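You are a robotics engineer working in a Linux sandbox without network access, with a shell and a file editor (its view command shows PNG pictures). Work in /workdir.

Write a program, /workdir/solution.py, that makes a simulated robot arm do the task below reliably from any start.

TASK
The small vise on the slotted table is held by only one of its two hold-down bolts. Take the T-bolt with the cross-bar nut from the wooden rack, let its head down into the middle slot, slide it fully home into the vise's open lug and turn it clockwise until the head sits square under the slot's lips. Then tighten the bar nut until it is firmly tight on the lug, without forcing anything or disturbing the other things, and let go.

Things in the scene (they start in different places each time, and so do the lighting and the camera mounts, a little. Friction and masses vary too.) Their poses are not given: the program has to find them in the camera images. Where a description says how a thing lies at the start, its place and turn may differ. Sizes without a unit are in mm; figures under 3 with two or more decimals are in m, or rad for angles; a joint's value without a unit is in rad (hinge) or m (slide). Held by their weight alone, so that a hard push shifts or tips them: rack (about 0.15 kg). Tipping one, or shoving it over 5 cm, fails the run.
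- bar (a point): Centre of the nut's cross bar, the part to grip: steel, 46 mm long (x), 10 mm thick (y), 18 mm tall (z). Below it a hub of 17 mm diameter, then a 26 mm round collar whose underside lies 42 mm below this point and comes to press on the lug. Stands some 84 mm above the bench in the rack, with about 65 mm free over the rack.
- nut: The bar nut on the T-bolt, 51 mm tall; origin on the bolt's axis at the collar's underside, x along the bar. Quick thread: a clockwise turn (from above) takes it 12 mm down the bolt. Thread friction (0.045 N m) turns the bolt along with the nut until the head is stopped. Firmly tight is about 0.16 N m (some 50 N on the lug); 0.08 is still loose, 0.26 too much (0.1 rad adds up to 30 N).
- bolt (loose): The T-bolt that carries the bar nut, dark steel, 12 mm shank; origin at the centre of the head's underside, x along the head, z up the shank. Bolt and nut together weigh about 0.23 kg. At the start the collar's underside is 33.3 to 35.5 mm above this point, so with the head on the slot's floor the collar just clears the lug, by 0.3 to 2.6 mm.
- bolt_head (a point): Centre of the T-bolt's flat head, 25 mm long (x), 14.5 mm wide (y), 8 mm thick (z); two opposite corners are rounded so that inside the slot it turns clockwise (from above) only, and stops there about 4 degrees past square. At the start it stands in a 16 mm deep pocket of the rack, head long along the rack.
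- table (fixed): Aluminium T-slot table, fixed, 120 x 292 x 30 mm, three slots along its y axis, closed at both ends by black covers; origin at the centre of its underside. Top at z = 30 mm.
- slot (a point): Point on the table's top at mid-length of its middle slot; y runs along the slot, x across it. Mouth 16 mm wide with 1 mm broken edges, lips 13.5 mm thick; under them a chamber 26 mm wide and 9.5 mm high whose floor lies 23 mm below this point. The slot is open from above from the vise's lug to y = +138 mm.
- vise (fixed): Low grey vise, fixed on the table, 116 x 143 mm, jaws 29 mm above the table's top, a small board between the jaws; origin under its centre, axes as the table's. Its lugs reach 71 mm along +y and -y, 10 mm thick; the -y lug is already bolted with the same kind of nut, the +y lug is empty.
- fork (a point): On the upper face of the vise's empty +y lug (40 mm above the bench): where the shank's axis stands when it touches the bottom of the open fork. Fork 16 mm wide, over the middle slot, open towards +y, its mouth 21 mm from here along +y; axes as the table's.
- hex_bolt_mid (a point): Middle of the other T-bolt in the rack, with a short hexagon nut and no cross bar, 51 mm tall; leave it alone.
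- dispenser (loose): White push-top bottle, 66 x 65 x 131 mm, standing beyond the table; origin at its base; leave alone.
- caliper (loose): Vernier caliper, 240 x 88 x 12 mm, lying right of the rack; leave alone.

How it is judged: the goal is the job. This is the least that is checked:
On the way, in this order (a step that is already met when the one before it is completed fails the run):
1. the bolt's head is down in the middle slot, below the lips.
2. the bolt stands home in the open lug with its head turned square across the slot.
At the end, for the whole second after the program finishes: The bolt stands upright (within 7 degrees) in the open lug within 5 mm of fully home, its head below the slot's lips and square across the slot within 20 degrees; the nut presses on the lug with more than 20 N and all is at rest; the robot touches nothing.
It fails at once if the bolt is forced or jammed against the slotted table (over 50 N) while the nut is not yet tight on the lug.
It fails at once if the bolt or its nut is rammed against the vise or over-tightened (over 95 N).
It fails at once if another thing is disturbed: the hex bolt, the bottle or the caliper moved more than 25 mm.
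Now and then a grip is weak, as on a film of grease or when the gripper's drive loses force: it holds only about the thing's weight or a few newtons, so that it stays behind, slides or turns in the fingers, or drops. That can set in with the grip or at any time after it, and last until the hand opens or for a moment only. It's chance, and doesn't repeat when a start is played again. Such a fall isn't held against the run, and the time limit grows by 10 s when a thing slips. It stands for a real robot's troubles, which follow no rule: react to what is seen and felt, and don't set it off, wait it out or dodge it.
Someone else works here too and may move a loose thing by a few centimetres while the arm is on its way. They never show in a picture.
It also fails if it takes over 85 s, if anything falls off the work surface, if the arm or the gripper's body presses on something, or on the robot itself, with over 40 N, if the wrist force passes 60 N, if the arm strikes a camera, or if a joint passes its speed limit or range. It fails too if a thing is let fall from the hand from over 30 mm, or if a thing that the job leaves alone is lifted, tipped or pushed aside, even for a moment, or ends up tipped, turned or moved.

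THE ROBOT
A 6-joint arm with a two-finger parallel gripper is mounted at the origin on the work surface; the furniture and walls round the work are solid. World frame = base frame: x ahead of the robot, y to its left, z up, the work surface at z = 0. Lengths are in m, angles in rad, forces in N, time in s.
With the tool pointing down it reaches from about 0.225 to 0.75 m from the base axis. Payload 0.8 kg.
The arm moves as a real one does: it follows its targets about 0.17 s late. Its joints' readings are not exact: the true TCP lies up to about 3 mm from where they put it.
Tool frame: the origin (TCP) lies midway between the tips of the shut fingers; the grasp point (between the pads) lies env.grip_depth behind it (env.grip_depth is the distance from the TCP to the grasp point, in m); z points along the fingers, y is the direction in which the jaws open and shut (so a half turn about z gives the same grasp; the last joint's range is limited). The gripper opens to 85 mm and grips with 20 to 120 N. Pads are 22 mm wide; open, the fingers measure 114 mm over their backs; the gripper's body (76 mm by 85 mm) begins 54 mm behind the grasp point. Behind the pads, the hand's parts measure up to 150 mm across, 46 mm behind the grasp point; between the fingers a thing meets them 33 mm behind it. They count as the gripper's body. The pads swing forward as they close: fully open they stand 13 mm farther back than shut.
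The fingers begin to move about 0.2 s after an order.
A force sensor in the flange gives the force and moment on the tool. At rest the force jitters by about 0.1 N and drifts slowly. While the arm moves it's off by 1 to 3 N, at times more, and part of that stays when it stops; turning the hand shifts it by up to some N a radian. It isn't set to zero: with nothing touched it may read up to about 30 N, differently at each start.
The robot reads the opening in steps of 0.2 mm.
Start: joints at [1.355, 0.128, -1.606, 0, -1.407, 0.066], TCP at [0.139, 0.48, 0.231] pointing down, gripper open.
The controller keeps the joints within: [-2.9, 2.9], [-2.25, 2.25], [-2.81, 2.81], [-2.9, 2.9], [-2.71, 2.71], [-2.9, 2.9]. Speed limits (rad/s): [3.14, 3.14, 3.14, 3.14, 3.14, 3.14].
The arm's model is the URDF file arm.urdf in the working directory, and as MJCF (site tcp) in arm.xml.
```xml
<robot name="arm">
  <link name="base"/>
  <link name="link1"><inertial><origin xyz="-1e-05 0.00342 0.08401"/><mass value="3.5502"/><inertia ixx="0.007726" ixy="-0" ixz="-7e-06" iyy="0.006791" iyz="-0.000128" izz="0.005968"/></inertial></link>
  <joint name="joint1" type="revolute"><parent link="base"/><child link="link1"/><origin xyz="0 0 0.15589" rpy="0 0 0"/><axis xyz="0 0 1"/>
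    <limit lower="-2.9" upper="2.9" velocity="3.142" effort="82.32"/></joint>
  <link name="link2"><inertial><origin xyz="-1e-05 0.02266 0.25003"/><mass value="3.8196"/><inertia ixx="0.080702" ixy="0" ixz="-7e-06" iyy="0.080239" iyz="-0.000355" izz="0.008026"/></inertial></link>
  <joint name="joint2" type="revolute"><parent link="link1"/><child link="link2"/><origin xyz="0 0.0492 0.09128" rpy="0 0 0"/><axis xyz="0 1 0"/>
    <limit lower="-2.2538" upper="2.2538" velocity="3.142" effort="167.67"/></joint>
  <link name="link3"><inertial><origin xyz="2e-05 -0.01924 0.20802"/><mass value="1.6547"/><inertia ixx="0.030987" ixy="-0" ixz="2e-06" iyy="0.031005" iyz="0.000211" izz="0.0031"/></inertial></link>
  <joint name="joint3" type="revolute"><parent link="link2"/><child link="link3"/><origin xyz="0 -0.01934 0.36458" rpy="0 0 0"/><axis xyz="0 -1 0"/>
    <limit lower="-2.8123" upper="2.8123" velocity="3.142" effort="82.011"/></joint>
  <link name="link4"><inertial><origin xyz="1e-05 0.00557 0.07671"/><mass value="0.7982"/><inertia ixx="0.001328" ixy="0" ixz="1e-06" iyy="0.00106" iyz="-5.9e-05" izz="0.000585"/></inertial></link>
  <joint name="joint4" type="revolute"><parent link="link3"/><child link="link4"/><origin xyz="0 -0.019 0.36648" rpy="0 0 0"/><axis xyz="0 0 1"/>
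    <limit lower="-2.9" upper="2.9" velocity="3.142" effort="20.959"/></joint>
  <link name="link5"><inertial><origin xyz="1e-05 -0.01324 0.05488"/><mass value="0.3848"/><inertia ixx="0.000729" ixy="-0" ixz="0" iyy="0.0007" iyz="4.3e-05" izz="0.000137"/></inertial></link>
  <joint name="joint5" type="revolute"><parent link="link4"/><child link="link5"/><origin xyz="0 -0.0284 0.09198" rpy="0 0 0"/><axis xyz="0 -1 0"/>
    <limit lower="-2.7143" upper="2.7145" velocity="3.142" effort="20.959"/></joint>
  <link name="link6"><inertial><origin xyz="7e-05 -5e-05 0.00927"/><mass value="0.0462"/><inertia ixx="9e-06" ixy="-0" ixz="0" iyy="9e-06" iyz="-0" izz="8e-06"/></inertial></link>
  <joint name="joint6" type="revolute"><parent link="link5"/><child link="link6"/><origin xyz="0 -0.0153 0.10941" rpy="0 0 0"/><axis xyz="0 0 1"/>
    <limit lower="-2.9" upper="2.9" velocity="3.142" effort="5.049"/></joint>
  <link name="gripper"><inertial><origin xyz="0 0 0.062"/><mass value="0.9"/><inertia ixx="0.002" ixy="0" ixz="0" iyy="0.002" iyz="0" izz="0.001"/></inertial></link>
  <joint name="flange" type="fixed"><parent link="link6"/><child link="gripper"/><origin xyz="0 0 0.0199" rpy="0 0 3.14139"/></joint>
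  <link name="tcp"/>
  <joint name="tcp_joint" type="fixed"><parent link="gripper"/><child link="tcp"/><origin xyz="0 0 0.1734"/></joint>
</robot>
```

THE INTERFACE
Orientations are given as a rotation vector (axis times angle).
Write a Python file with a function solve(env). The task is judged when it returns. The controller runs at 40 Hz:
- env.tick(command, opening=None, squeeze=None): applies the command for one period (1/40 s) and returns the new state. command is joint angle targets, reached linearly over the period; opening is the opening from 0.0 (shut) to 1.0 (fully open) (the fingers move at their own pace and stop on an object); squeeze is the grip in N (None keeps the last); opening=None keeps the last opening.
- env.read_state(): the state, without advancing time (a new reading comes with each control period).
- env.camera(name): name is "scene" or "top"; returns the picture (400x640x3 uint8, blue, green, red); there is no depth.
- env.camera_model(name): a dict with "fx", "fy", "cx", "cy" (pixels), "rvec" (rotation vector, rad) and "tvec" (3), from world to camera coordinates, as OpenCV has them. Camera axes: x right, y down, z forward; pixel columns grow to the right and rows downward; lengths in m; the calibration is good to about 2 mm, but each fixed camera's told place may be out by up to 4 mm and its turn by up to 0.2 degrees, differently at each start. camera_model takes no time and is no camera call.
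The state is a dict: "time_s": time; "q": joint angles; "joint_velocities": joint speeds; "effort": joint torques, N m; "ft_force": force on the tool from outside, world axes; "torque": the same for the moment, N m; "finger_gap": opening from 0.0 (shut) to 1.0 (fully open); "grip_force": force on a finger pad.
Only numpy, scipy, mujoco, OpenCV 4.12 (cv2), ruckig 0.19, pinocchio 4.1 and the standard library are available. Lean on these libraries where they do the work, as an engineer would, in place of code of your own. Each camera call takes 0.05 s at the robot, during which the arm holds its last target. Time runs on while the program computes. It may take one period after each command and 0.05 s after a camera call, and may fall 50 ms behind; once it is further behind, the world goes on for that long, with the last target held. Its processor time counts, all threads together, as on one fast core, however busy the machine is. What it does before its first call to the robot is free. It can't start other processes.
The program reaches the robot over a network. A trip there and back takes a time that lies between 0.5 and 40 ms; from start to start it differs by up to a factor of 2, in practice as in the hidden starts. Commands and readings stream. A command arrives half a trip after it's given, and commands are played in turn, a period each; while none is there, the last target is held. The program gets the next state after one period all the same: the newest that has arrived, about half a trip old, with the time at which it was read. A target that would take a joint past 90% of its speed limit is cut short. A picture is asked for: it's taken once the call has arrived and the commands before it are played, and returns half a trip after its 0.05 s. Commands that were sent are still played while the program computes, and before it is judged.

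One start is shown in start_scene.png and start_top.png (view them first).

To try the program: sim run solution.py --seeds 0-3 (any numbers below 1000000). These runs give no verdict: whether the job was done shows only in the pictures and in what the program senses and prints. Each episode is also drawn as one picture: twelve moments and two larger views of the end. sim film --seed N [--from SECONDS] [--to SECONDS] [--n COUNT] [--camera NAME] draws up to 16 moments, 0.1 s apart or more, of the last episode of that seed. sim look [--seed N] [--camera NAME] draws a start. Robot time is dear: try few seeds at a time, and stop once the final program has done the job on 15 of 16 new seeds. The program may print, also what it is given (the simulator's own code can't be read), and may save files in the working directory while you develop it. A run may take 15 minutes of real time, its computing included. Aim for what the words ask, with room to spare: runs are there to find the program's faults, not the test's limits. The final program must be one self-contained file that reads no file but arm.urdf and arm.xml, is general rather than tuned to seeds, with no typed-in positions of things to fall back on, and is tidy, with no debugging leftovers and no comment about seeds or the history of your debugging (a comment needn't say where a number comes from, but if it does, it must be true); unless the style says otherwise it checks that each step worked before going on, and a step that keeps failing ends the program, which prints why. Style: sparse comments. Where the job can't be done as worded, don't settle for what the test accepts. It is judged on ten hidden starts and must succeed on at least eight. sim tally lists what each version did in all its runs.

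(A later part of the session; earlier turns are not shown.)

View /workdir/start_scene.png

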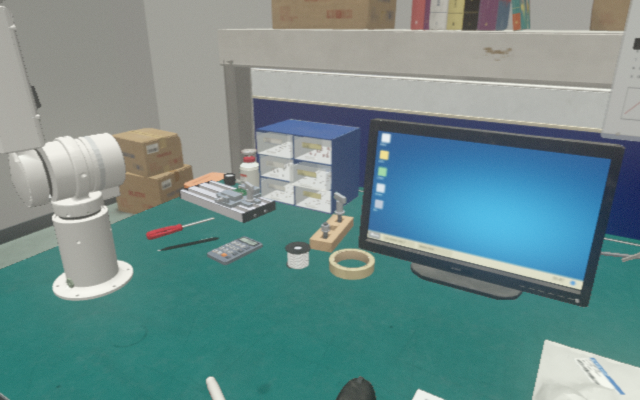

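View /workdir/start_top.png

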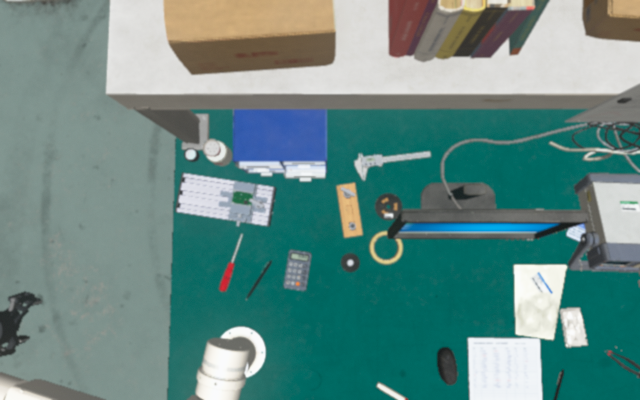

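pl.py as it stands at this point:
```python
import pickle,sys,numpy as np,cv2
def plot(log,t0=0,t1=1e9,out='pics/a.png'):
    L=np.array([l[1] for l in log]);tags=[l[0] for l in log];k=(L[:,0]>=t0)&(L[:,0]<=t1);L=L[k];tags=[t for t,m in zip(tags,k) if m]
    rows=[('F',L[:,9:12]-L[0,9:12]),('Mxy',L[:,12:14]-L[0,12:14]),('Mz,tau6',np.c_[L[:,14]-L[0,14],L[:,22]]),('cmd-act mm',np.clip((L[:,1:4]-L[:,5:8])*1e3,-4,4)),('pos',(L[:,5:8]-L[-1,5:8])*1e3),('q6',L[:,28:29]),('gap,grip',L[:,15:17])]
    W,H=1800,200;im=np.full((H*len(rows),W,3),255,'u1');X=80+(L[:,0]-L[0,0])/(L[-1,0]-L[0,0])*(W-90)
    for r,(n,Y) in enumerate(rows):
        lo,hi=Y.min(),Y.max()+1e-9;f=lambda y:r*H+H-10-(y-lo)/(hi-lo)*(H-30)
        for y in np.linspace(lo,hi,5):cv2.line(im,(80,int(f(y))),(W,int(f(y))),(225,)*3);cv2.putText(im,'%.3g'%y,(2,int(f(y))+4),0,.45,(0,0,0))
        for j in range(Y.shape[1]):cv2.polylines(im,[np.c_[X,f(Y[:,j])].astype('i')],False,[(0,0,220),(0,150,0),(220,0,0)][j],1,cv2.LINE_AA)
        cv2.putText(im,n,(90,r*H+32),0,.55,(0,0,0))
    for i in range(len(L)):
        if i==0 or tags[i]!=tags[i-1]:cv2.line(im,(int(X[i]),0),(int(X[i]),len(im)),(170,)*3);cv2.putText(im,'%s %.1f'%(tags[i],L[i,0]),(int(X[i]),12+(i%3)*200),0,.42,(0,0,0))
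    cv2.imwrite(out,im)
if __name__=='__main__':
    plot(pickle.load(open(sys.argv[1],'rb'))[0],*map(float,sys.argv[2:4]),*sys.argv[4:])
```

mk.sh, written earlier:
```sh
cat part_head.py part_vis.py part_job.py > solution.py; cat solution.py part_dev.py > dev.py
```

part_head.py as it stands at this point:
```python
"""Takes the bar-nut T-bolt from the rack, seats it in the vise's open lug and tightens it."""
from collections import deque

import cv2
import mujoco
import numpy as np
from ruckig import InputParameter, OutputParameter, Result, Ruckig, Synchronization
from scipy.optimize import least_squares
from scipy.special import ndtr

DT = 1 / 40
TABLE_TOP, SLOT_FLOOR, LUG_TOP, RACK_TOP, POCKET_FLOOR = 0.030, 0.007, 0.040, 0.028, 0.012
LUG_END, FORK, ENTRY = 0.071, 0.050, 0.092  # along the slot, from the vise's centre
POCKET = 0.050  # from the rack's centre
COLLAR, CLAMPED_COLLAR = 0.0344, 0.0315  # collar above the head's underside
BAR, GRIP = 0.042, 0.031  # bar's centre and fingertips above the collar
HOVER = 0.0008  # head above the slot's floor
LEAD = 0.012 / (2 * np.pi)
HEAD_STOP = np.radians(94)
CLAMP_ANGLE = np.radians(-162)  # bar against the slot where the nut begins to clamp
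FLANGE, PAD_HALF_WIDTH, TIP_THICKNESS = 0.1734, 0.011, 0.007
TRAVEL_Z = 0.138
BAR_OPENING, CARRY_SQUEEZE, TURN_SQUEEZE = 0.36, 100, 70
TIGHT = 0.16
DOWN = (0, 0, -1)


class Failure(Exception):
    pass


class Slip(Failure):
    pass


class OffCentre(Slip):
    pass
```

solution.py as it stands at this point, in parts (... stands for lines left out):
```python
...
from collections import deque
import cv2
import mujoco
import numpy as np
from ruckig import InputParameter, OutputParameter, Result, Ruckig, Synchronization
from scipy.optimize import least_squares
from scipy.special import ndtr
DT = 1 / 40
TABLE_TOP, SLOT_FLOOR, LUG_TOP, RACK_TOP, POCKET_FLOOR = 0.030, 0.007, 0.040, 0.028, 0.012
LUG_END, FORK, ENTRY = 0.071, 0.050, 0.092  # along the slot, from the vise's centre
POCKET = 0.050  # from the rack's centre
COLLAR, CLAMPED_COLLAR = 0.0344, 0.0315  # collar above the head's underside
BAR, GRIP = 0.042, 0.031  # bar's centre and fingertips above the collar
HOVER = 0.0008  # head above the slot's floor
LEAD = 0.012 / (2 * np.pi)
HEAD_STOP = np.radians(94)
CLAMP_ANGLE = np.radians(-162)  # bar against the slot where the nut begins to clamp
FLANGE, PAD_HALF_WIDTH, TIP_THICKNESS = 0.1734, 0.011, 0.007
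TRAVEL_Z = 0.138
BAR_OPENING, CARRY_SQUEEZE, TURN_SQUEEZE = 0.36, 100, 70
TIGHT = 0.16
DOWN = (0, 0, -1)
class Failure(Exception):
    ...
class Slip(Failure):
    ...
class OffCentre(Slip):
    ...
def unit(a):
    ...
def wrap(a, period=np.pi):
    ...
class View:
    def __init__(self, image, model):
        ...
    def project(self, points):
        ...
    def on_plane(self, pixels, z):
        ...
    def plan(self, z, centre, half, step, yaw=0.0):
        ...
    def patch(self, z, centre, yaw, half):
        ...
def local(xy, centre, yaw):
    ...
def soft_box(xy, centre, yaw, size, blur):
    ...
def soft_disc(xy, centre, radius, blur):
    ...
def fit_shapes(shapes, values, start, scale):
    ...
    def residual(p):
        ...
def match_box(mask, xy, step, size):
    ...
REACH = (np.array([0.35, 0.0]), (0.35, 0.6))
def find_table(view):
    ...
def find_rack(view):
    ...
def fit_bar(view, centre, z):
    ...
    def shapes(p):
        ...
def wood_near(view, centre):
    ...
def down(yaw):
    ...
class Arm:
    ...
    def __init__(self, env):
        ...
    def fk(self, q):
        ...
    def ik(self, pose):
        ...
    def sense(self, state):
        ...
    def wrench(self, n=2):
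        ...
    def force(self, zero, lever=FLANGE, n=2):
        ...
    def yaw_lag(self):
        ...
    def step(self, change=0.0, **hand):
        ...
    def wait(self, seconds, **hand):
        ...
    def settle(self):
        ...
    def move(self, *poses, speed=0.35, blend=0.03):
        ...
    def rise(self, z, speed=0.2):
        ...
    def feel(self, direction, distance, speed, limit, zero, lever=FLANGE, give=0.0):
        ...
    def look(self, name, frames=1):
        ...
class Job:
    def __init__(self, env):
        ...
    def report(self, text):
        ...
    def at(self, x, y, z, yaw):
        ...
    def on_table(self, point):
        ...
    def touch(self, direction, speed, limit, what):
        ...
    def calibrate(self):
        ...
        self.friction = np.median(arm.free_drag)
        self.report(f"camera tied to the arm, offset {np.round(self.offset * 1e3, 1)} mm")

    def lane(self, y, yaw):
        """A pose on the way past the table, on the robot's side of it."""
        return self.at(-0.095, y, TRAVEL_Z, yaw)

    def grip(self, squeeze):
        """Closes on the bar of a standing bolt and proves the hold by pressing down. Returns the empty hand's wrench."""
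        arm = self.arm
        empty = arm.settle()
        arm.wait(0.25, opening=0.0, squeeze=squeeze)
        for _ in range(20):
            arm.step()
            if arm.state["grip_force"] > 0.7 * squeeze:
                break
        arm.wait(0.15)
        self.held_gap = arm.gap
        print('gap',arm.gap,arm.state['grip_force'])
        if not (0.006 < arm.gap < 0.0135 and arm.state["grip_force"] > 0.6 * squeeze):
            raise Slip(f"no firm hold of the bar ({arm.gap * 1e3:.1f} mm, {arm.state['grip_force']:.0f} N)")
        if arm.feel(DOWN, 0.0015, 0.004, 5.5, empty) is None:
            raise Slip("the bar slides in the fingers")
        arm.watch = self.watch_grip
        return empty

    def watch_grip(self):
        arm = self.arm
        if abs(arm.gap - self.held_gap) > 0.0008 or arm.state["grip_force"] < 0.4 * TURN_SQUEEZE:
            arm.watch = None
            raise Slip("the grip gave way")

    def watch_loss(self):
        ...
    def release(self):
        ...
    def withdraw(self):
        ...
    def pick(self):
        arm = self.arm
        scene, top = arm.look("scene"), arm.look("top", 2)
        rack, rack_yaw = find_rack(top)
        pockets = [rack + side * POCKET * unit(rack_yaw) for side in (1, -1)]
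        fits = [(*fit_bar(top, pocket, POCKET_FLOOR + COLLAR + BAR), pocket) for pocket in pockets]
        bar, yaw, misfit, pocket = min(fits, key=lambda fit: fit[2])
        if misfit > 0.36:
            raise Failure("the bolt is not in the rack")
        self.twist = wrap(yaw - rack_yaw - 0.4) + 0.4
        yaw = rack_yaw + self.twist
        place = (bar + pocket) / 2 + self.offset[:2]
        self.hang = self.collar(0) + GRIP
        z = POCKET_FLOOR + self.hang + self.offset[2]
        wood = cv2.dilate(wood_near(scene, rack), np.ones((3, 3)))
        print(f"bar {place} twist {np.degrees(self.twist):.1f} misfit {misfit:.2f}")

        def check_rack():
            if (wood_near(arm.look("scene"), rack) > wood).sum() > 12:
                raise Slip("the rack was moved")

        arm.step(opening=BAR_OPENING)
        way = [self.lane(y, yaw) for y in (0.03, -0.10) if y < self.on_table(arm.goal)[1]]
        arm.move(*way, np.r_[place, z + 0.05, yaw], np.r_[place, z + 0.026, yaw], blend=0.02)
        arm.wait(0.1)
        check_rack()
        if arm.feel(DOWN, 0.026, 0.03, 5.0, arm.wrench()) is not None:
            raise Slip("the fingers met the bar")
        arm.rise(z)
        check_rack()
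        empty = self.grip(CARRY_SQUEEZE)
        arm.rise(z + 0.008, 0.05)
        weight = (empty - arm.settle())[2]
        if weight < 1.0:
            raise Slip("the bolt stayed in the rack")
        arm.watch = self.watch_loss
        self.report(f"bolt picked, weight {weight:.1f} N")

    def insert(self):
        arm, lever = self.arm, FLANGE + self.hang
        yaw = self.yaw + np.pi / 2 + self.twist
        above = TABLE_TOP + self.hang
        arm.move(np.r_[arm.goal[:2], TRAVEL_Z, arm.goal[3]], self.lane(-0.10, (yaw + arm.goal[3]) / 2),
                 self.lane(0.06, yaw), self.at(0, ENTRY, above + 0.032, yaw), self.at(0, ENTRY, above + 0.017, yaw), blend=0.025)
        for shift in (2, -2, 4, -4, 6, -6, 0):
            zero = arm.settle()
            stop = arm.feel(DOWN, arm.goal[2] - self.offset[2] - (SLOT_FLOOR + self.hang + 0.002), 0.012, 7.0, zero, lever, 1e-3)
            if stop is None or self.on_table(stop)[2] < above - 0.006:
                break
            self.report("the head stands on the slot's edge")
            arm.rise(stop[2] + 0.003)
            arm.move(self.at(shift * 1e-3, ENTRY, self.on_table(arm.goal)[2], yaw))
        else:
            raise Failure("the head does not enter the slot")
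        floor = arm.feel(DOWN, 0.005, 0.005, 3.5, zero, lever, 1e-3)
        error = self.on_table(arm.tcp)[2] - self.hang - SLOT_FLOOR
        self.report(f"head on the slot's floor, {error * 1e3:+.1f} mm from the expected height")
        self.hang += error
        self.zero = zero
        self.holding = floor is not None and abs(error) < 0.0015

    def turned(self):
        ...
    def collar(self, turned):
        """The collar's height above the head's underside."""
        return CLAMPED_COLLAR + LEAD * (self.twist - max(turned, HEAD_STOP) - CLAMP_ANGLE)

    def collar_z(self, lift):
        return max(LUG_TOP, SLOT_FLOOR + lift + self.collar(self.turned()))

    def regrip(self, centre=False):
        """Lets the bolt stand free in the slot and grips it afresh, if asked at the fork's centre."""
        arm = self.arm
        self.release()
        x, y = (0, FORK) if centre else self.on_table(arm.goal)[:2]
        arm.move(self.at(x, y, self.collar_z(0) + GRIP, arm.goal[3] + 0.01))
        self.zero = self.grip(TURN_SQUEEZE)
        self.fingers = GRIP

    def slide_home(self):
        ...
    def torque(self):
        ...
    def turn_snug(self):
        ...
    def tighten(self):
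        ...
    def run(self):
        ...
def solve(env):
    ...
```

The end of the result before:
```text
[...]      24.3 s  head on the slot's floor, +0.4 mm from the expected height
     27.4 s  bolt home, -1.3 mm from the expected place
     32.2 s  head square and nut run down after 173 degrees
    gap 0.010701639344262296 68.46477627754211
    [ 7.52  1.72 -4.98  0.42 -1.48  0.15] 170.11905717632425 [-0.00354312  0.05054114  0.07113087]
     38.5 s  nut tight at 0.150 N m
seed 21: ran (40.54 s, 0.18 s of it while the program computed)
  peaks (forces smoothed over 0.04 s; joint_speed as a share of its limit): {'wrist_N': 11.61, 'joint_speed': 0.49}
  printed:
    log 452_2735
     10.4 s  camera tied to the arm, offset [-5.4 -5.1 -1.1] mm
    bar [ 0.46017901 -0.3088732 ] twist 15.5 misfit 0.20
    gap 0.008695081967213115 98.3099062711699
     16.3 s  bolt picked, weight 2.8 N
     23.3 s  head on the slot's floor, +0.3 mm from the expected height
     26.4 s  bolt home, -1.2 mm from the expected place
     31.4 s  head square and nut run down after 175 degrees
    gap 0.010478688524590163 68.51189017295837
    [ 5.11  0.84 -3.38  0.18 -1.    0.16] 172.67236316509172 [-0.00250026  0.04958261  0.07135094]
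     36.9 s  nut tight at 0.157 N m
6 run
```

```bash
cd /workdir; python pl.py data/r452_2482.pkl 19.5 38; python pl.py data/r452_2454.pkl 14 48 pics/b.png
cat > fin.py <<'E'
from solution import *
import pickle,sys
out=[]
for f in sys.argv[1:]:
    log,ims,ms,mt=pickle.load(open(f'data/r452_{f}.pkl','rb'));T0=View(ims[0][2].astype('f'),mt);c,y=find_table(T0)
    T=View(ims[-1][2].astype('f'),mt);S=View(ims[-2][2].astype('f'),ms);fk=c+.05*unit(y+np.pi/2)
    a=T.plan(.089,fk,(.05,.05),.0004,y)[0][::-1,::-1].clip(0,255).astype('u1').copy();cv2.drawMarker(a,(125,125),(0,0,255),0,12)
    u,v=S.project([*fk,.065]).astype(int);b=cv2.resize(S.image[v-20:v+20,u-20:u+20],(251,251),interpolation=2).clip(0,255).astype('u1')
    cv2.putText(a,f,(3,15),0,.5,(0,0,255));out.append(np.vstack([a,b]))
while len(out)>8 and len(out)%8:out.append(out[0]*0)
cv2.imwrite('pics/c.png',np.vstack([np.hstack(out[i:i+8]) for i in range(0,len(out),8)]))
E
python fin.py 2454 2708 2482 2399 2345 2443 2635 2735
```

View /workdir/pics/a.png

View /workdir/pics/b.png

View /workdir/pics/c.png

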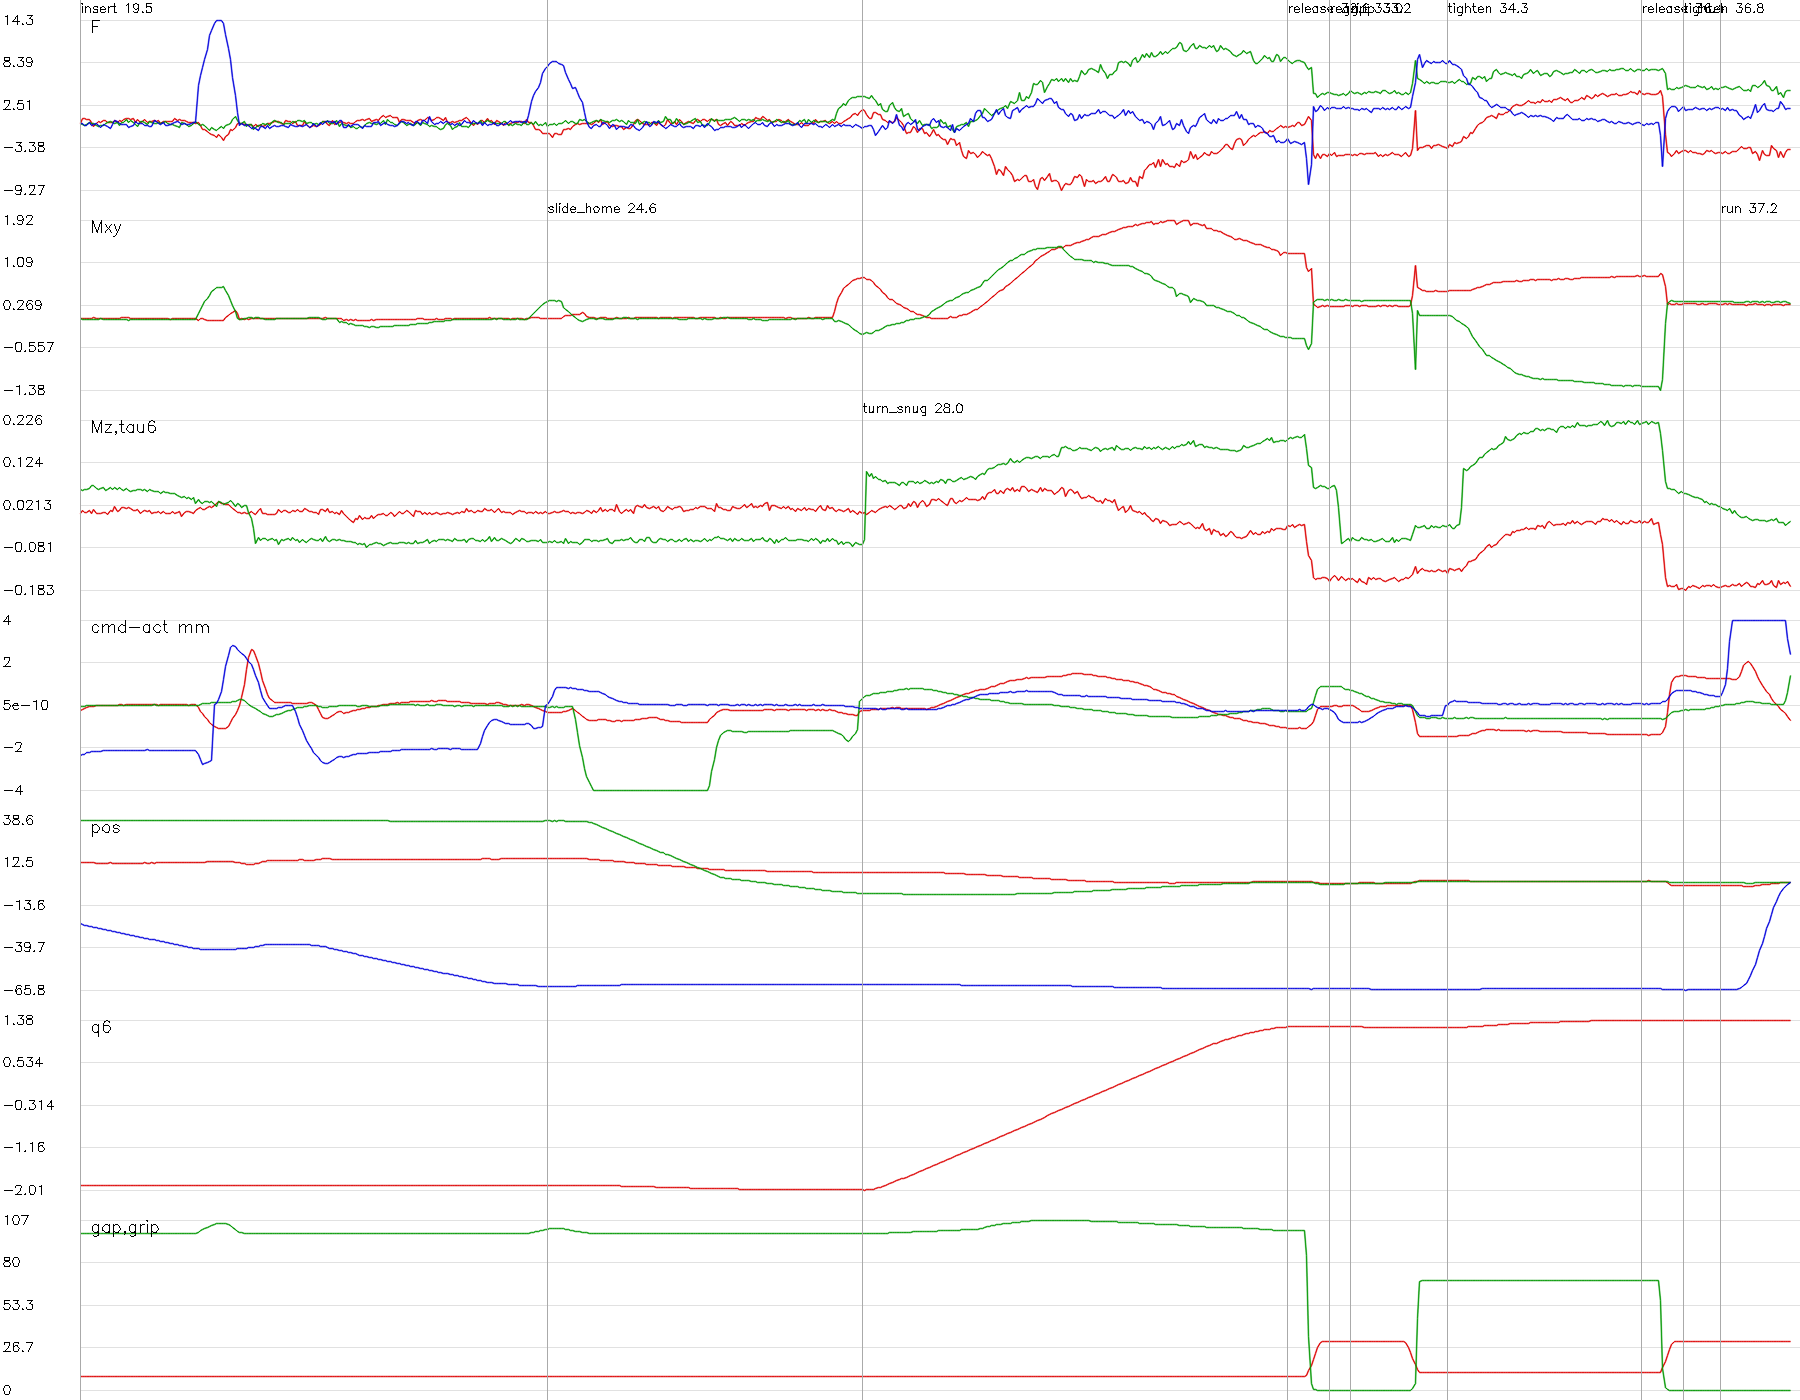

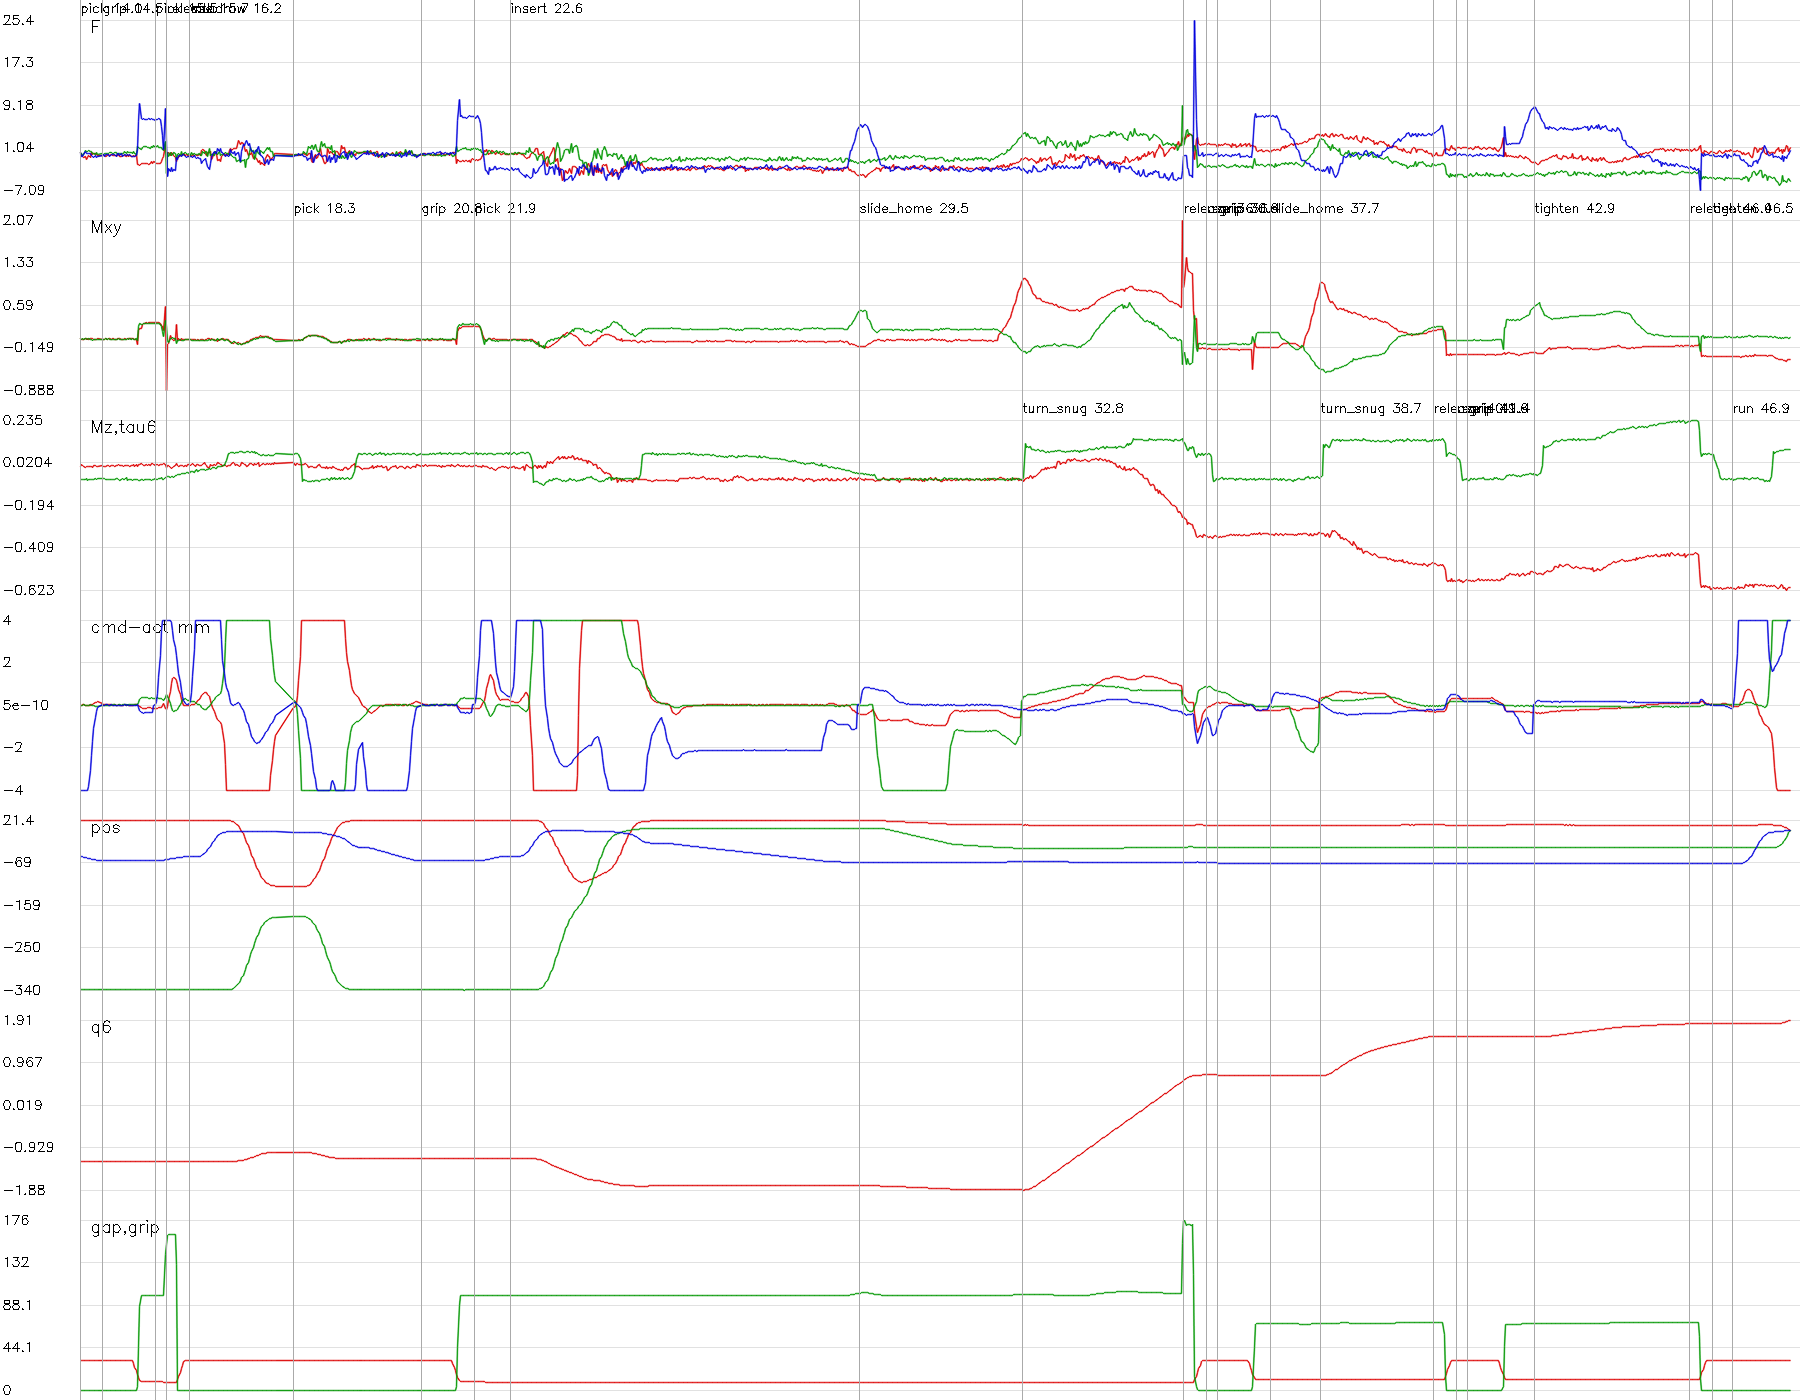

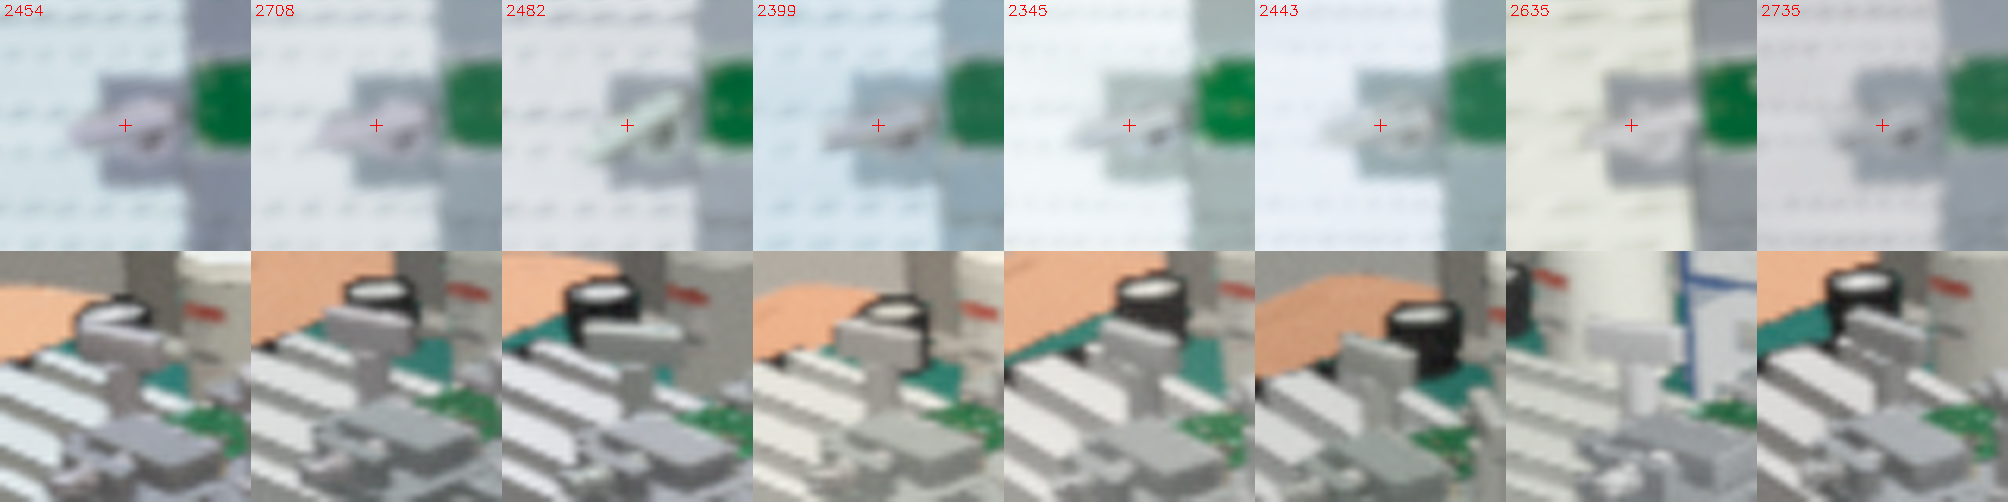

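```bash
cd /workdir; python - <<'E'
h=open('part_head.py').read()
h=h.replace("BAR_OPENING, CARRY_SQUEEZE, TURN_SQUEEZE = 0.36, 100, 70","BAR_OPENING, SQUEEZE = 0.36, 70").replace("class OffCentre(Slip):\n    pass\n\n\n","").replace("0.028, 0.012","0.028, 0.0122")
open('part_head.py','w').write(h)
j=open('part_job.py').read()
j=j.replace("def grip(self, squeeze):","def grip(self):").replace("squeeze=squeeze","squeeze=SQUEEZE").replace("* squeeze","* SQUEEZE").replace("0.4 * TURN_SQUEEZE","0.5 * SQUEEZE").replace("self.grip(CARRY_SQUEEZE)","self.grip()")
j=j.replace('''        self.report(f"head on the slot's floor,''','''        print('x', self.on_table(arm.tcp)[0])
        self.report(f"head on the slot's floor,''')
j=j[:j.index('    def regrip(')]+'''    def regrip(self, x, y):
        """Lets the bolt stand free in the slot and grips it afresh at x, y."""
        arm = self.arm
        self.release()
        arm.move(self.at(x, y, self.collar_z(0) + GRIP, arm.goal[3] + 0.01))
        self.zero = self.grip()
        self.fingers = GRIP

    def slide_home(self):
        arm, lever = self.arm, FLANGE + self.fingers + 0.01
        back = [*-self.along, 0]
        arm.watch = self.watch_grip
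        arm.rise(self.collar_z(HOVER) + self.fingers + self.offset[2])
        arm.wait(0.15)
        stop = arm.feel(back, self.on_table(arm.goal)[1] - FORK - 0.006, 0.025, 3.0, self.zero, lever, 1e-3)
        if stop is None:
            stop = arm.feel(back, self.on_table(arm.goal)[1] - FORK + 0.006, 0.006, 2.0, self.zero, lever, 1e-3)
        error = self.on_table(arm.tcp)[1] - FORK
        if error > 0.012:
            arm.move(arm.goal + [*0.003 * self.along, 0, 0])
            raise Slip(f"the bolt stops {error * 1e3:.0f} mm short of home")
        self.report(f"bolt home, {error * 1e3:+.1f} mm from the expected place")
        return stop is not None and abs(error) < 0.003

    def torque(self):
        """Clockwise torque on the bar while turning. The wrist sensor's drifts with the turn; the motor's does not."""
        return np.mean(self.arm.drag) - self.friction

    def turn(self, rate, push=0.0):
        """One period of turning clockwise, following the thread down and yielding to the bolt."""
        arm = self.arm
        force = arm.force(self.zero, FLANGE + self.fingers + 0.015)
        give = 3.0 * (arm.tcp - arm.goal[:3])[:2] + 6e-4 * (force[:2] - push * self.along)
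        lift = 8e-5 * (force[2] - np.clip(force[2], -4.0, 2.0))
        sinking = self.turned() > HEAD_STOP and self.collar_z(HOVER - 0.0003) > LUG_TOP
        arm.step(np.r_[np.clip(give, -0.004, 0.004), lift - sinking * LEAD * rate, -rate] * DT)
        if np.linalg.norm(self.on_table(arm.tcp)[:2] - (0, FORK)) > 0.005:
            raise Slip("the bolt has shifted in the fingers")

    def turn_snug(self):
        """Turns the head square and runs the nut down until it is about to clamp, leaning on the fork."""
        while (left := self.twist - CLAMP_ANGLE - 0.03 - self.turned()) > 0 and self.torque() < 0.11:
            self.turn(np.clip(1.5 * left, 0.25, 0.8), 1.5)
        self.arm.wait(0.2)
        if left > 0.7:
            raise Slip("the bolt binds before the nut is down")
        self.report(f"head square and nut run down after {np.degrees(self.turned()):.0f} degrees")
        print(self.on_table(self.arm.tcp))

    def tighten(self):
        """Tightens slowly and lets go; the wrist moment's step on letting go is the torque reached."""
        arm = self.arm
        for _ in range(16):
            self.turn(0.0)
        for rate, torque in ((0.15, 0.6 * TIGHT), (0.06, TIGHT - 0.006)):
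            while self.torque() < torque and arm.wrench(4)[5] - self.zero[5] < 1.4 * TIGHT:
                self.turn(rate)
                if self.turned() > self.twist - CLAMP_ANGLE + 0.7:
                    raise Failure("the nut does not come tight")
        arm.wait(0.25)
        held = arm.wrench(5)
        print(self.on_table(arm.tcp))
        self.release()
        step = held - arm.settle()
        print(np.round(step, 2), np.degrees(self.turned() - self.twist), self.on_table(arm.tcp))
        if step[5] < 0.8 * TIGHT or np.linalg.norm(step[:2]) > 4.0:
            raise Slip(f"the nut is not surely tight ({step[5]:.3f} N m, {np.linalg.norm(step[:2]):.1f} N sideways)")
        self.report(f"nut tight at {step[5]:.3f} N m")

    def run(self):
        arm = self.arm
        self.calibrate()
        for _ in range(4):
            try:
                self.pick()
                self.insert()
                break
            except Slip as slip:
                self.report(slip)
                self.withdraw()
                if "fell" in str(slip):
                    arm.move(self.at(-0.13, 0.28, 0.16, 0)); arm.wait(.3); return
        else:
            raise Failure("the bolt could not be brought to the slot")
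        self.fingers = self.hang - self.collar(0)
        home = snug = False
        for _ in range(6):
            try:
                if not home:
                    if not self.holding:
                        self.regrip(0, self.on_table(arm.goal)[1])
                    self.holding = False
                    self.slide_home()
                    home = True
                if not snug:
                    self.regrip(0, FORK)
                    if not self.slide_home():
                        raise Slip("the bolt is not firm against the fork")
                    self.turn_snug()
                    snug = True
                self.regrip(0, FORK)
                self.tighten()
                break
            except Slip as slip:
                self.report(slip)
                arm.watch = None
        self.arm.rise(TRAVEL_Z)
        arm.move(self.at(-0.13, 0.28, 0.16, arm.goal[3])); arm.wait(.3)


def solve(env):
    try:
        Job(env).run()
    except Failure as failure:
        print("Stopped:", failure)
'''
open('part_job.py','w').write(j)
E
sh mk.sh; sim run dev.py --seeds 16,20,22,23 | grep -v drawn; python pl.py data/r452_2482.pkl 19.5 48;python pl.py data/r452_2635.pkl 14 48 pics/b.png
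```

View /workdir/pics/a.png

```text
seed 16: ran (53.11 s, 0.19 s of it while the program computed)
  peaks (forces smoothed over 0.04 s; joint_speed as a share of its limit): {'wrist_N': 12.65, 'joint_speed': 0.53}
  printed:
    log 452_2482
     10.4 s  camera tied to the arm, offset [ 0.9 -1.2 -1.1] mm
    bar [ 0.43930679 -0.25250638] twist 39.6 misfit 0.17
    gap 0.010478688524590163 68.55302657262655
     16.3 s  bolt picked, weight 2.9 N
     21.0 s  the head stands on the slot's edge
    x 0.0031176178432862365
     24.5 s  head on the slot's floor, +0.6 mm from the expected height
     28.1 s  bolt home, -3.2 mm from the expected place
    gap 0.010478688524590163 68.46606016159058
     31.5 s  bolt home, -3.6 mm from the expected place
     31.5 s  the bolt is not firm against the fork
    gap 0.010478688524590163 68.46081733703613
     34.9 s  bolt home, -3.8 mm from the expected place
     34.9 s  the bolt is not firm against the fork
    gap 0.010478688524590163 68.3398401618615
     38.1 s  bolt home, -2.5 mm from the expected place
     42.5 s  head square and nut run down after 183 degrees
    [-0.00305853  0.05175664  0.07201866]
    gap 0.010701639344262296 68.46607446670532
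    [-7.48857949e-05  5.01433302e-02  7.14697535e-02]
    [ 0.31 -0.21 -5.55 -0.05 -0.01  0.16] 167.22408838208062 [0.00028646 0.05028877 0.07199604]
     49.5 s  nut tight at 0.161 N m
seed 20: ran (56.96 s, 0.23 s of it while the program computed)
  peaks (forces smoothed over 0.04 s; joint_speed as a share of its limit): {'wrist_N': 12.74, 'joint_speed': 0.46}
  printed:
    log 452_2635
     10.4 s  camera tied to the arm, offset [-0.7  0.2 -1.1] mm
    bar [ 0.46491948 -0.29875314] twist 17.3 misfit 0.14
    gap 0.010701639344262296 68.39442410389893
     16.0 s  bolt picked, weight 2.6 N
     20.7 s  the head stands on the slot's edge
    x 0.003314764665508241
     24.2 s  head on the slot's floor, +0.5 mm from the expected height
     27.5 s  bolt home, -1.0 mm from the expected place
    gap 0.010478688524590163 68.46644639968872
     30.8 s  bolt home, -3.3 mm from the expected place
     30.8 s  the bolt is not firm against the fork
    gap 0.010701639344262296 68.21658759268757
     33.9 s  bolt home, -3.8 mm from the expected place
     33.9 s  the bolt is not firm against the fork
    gap 0.010701639344262296 68.49441108031897
     36.9 s  bolt home, -3.2 mm from the expected place
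     36.9 s  the bolt is not firm against the fork
    gap 0.010701639344262296 68.18460439521004
     39.9 s  bolt home, -3.1 mm from the expected place
     39.9 s  the bolt is not firm against the fork
    gap 0.010924590163934426 67.97014460637001
     42.7 s  bolt home, -2.4 mm from the expected place
     46.8 s  head square and nut run down after 164 degrees
    [-0.0020354   0.05126163  0.07182146]
    gap 0.010701639344262296 68.45773100852966
    [-2.19601979e-05  5.00436382e-02  7.14173898e-02]
    [ 0.03 -0.   -3.51  0.06 -0.07  0.17] 166.37050273454236 [0.00019175 0.05006408 0.07178014]
     53.4 s  nut tight at 0.171 N m
seed 22: ran (44.19 s, 0.21 s of it while the program computed)
  peaks (forces smoothed over 0.04 s; joint_speed as a share of its limit): {'wrist_N': 12.19, 'joint_speed': 0.38}
  printed:
    log 452_2590
      9.9 s  camera tied to the arm, offset [-0.7  2.8 -1.1] mm
    bar [ 0.38567574 -0.27301115] twist 47.3 misfit 0.18
    gap 0.010255737704918035 68.5271966457367
     15.6 s  bolt picked, weight 2.3 N
    x 0.0005648545979387824
     22.8 s  head on the slot's floor, +0.5 mm from the expected height
     26.1 s  bolt home, -1.4 mm from the expected place
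    gap 0.010701639344262296 68.4965443611145
     28.9 s  bolt home, -2.8 mm from the expected place
     33.5 s  head square and nut run down after 193 degrees
    [-0.00257653  0.05120891  0.07188303]
    gap 0.010701639344262296 68.46256971359253
    [-2.52329884e-05  5.01851760e-02  7.14796622e-02]
    [-0.1  -0.26 -5.81 -0.08 -0.01  0.15] 170.09968624429266 [0.00040351 0.05030209 0.07201134]
     40.6 s  nut tight at 0.154 N m
seed 23: ran (49.99 s, 0.2 s of it while the program computed)
  peaks (forces smoothed over 0.04 s; joint_speed as a share of its limit): {'wrist_N': 35.26, 'joint_speed': 0.39}
  printed:
    log 452_2865
      9.8 s  camera tied to the arm, offset [-3.2  2.4 -1.1] mm
    bar [ 0.47984753 -0.35363632] twist 14.0 misfit 0.15
    gap 0.010478688524590163 68.50772380828857
     15.7 s  bolt picked, weight 2.7 N
    x 0.0005015559032322604
     22.8 s  head on the slot's floor, +0.5 mm from the expected height
     26.4 s  bolt home, -3.8 mm from the expected place
    gap 0.010478688524590163 68.45946550369263
     30.0 s  bolt home, -5.3 mm from the expected place
     30.0 s  the bolt is not firm against the fork
    gap 0.010478688524590163 68.46334218978882
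     33.6 s  bolt home, -5.1 mm from the expected place
     33.6 s  the bolt is not firm against the fork
    gap 0.010478688524590163 68.47289443016052
     37.2 s  bolt home, -4.9 mm from the expected place
     37.2 s  the bolt is not firm against the fork
    gap 0.010478688524590163 68.46407890319824
     40.8 s  bolt home, -5.2 mm from the expected place
     40.8 s  the bolt is not firm against the fork
    gap 0.010478688524590163 68.46463161073878
     44.4 s  bolt home, -5.1 mm from the expected place
     44.4 s  the bolt is not firm against the fork
    gap 0.010701639344262296 68.43793986208766
     47.9 s  bolt home, -4.5 mm from the expected place
     47.9 s  the bolt is not firm against the fork
    Stopped: the hand bumped into something
4 run
```

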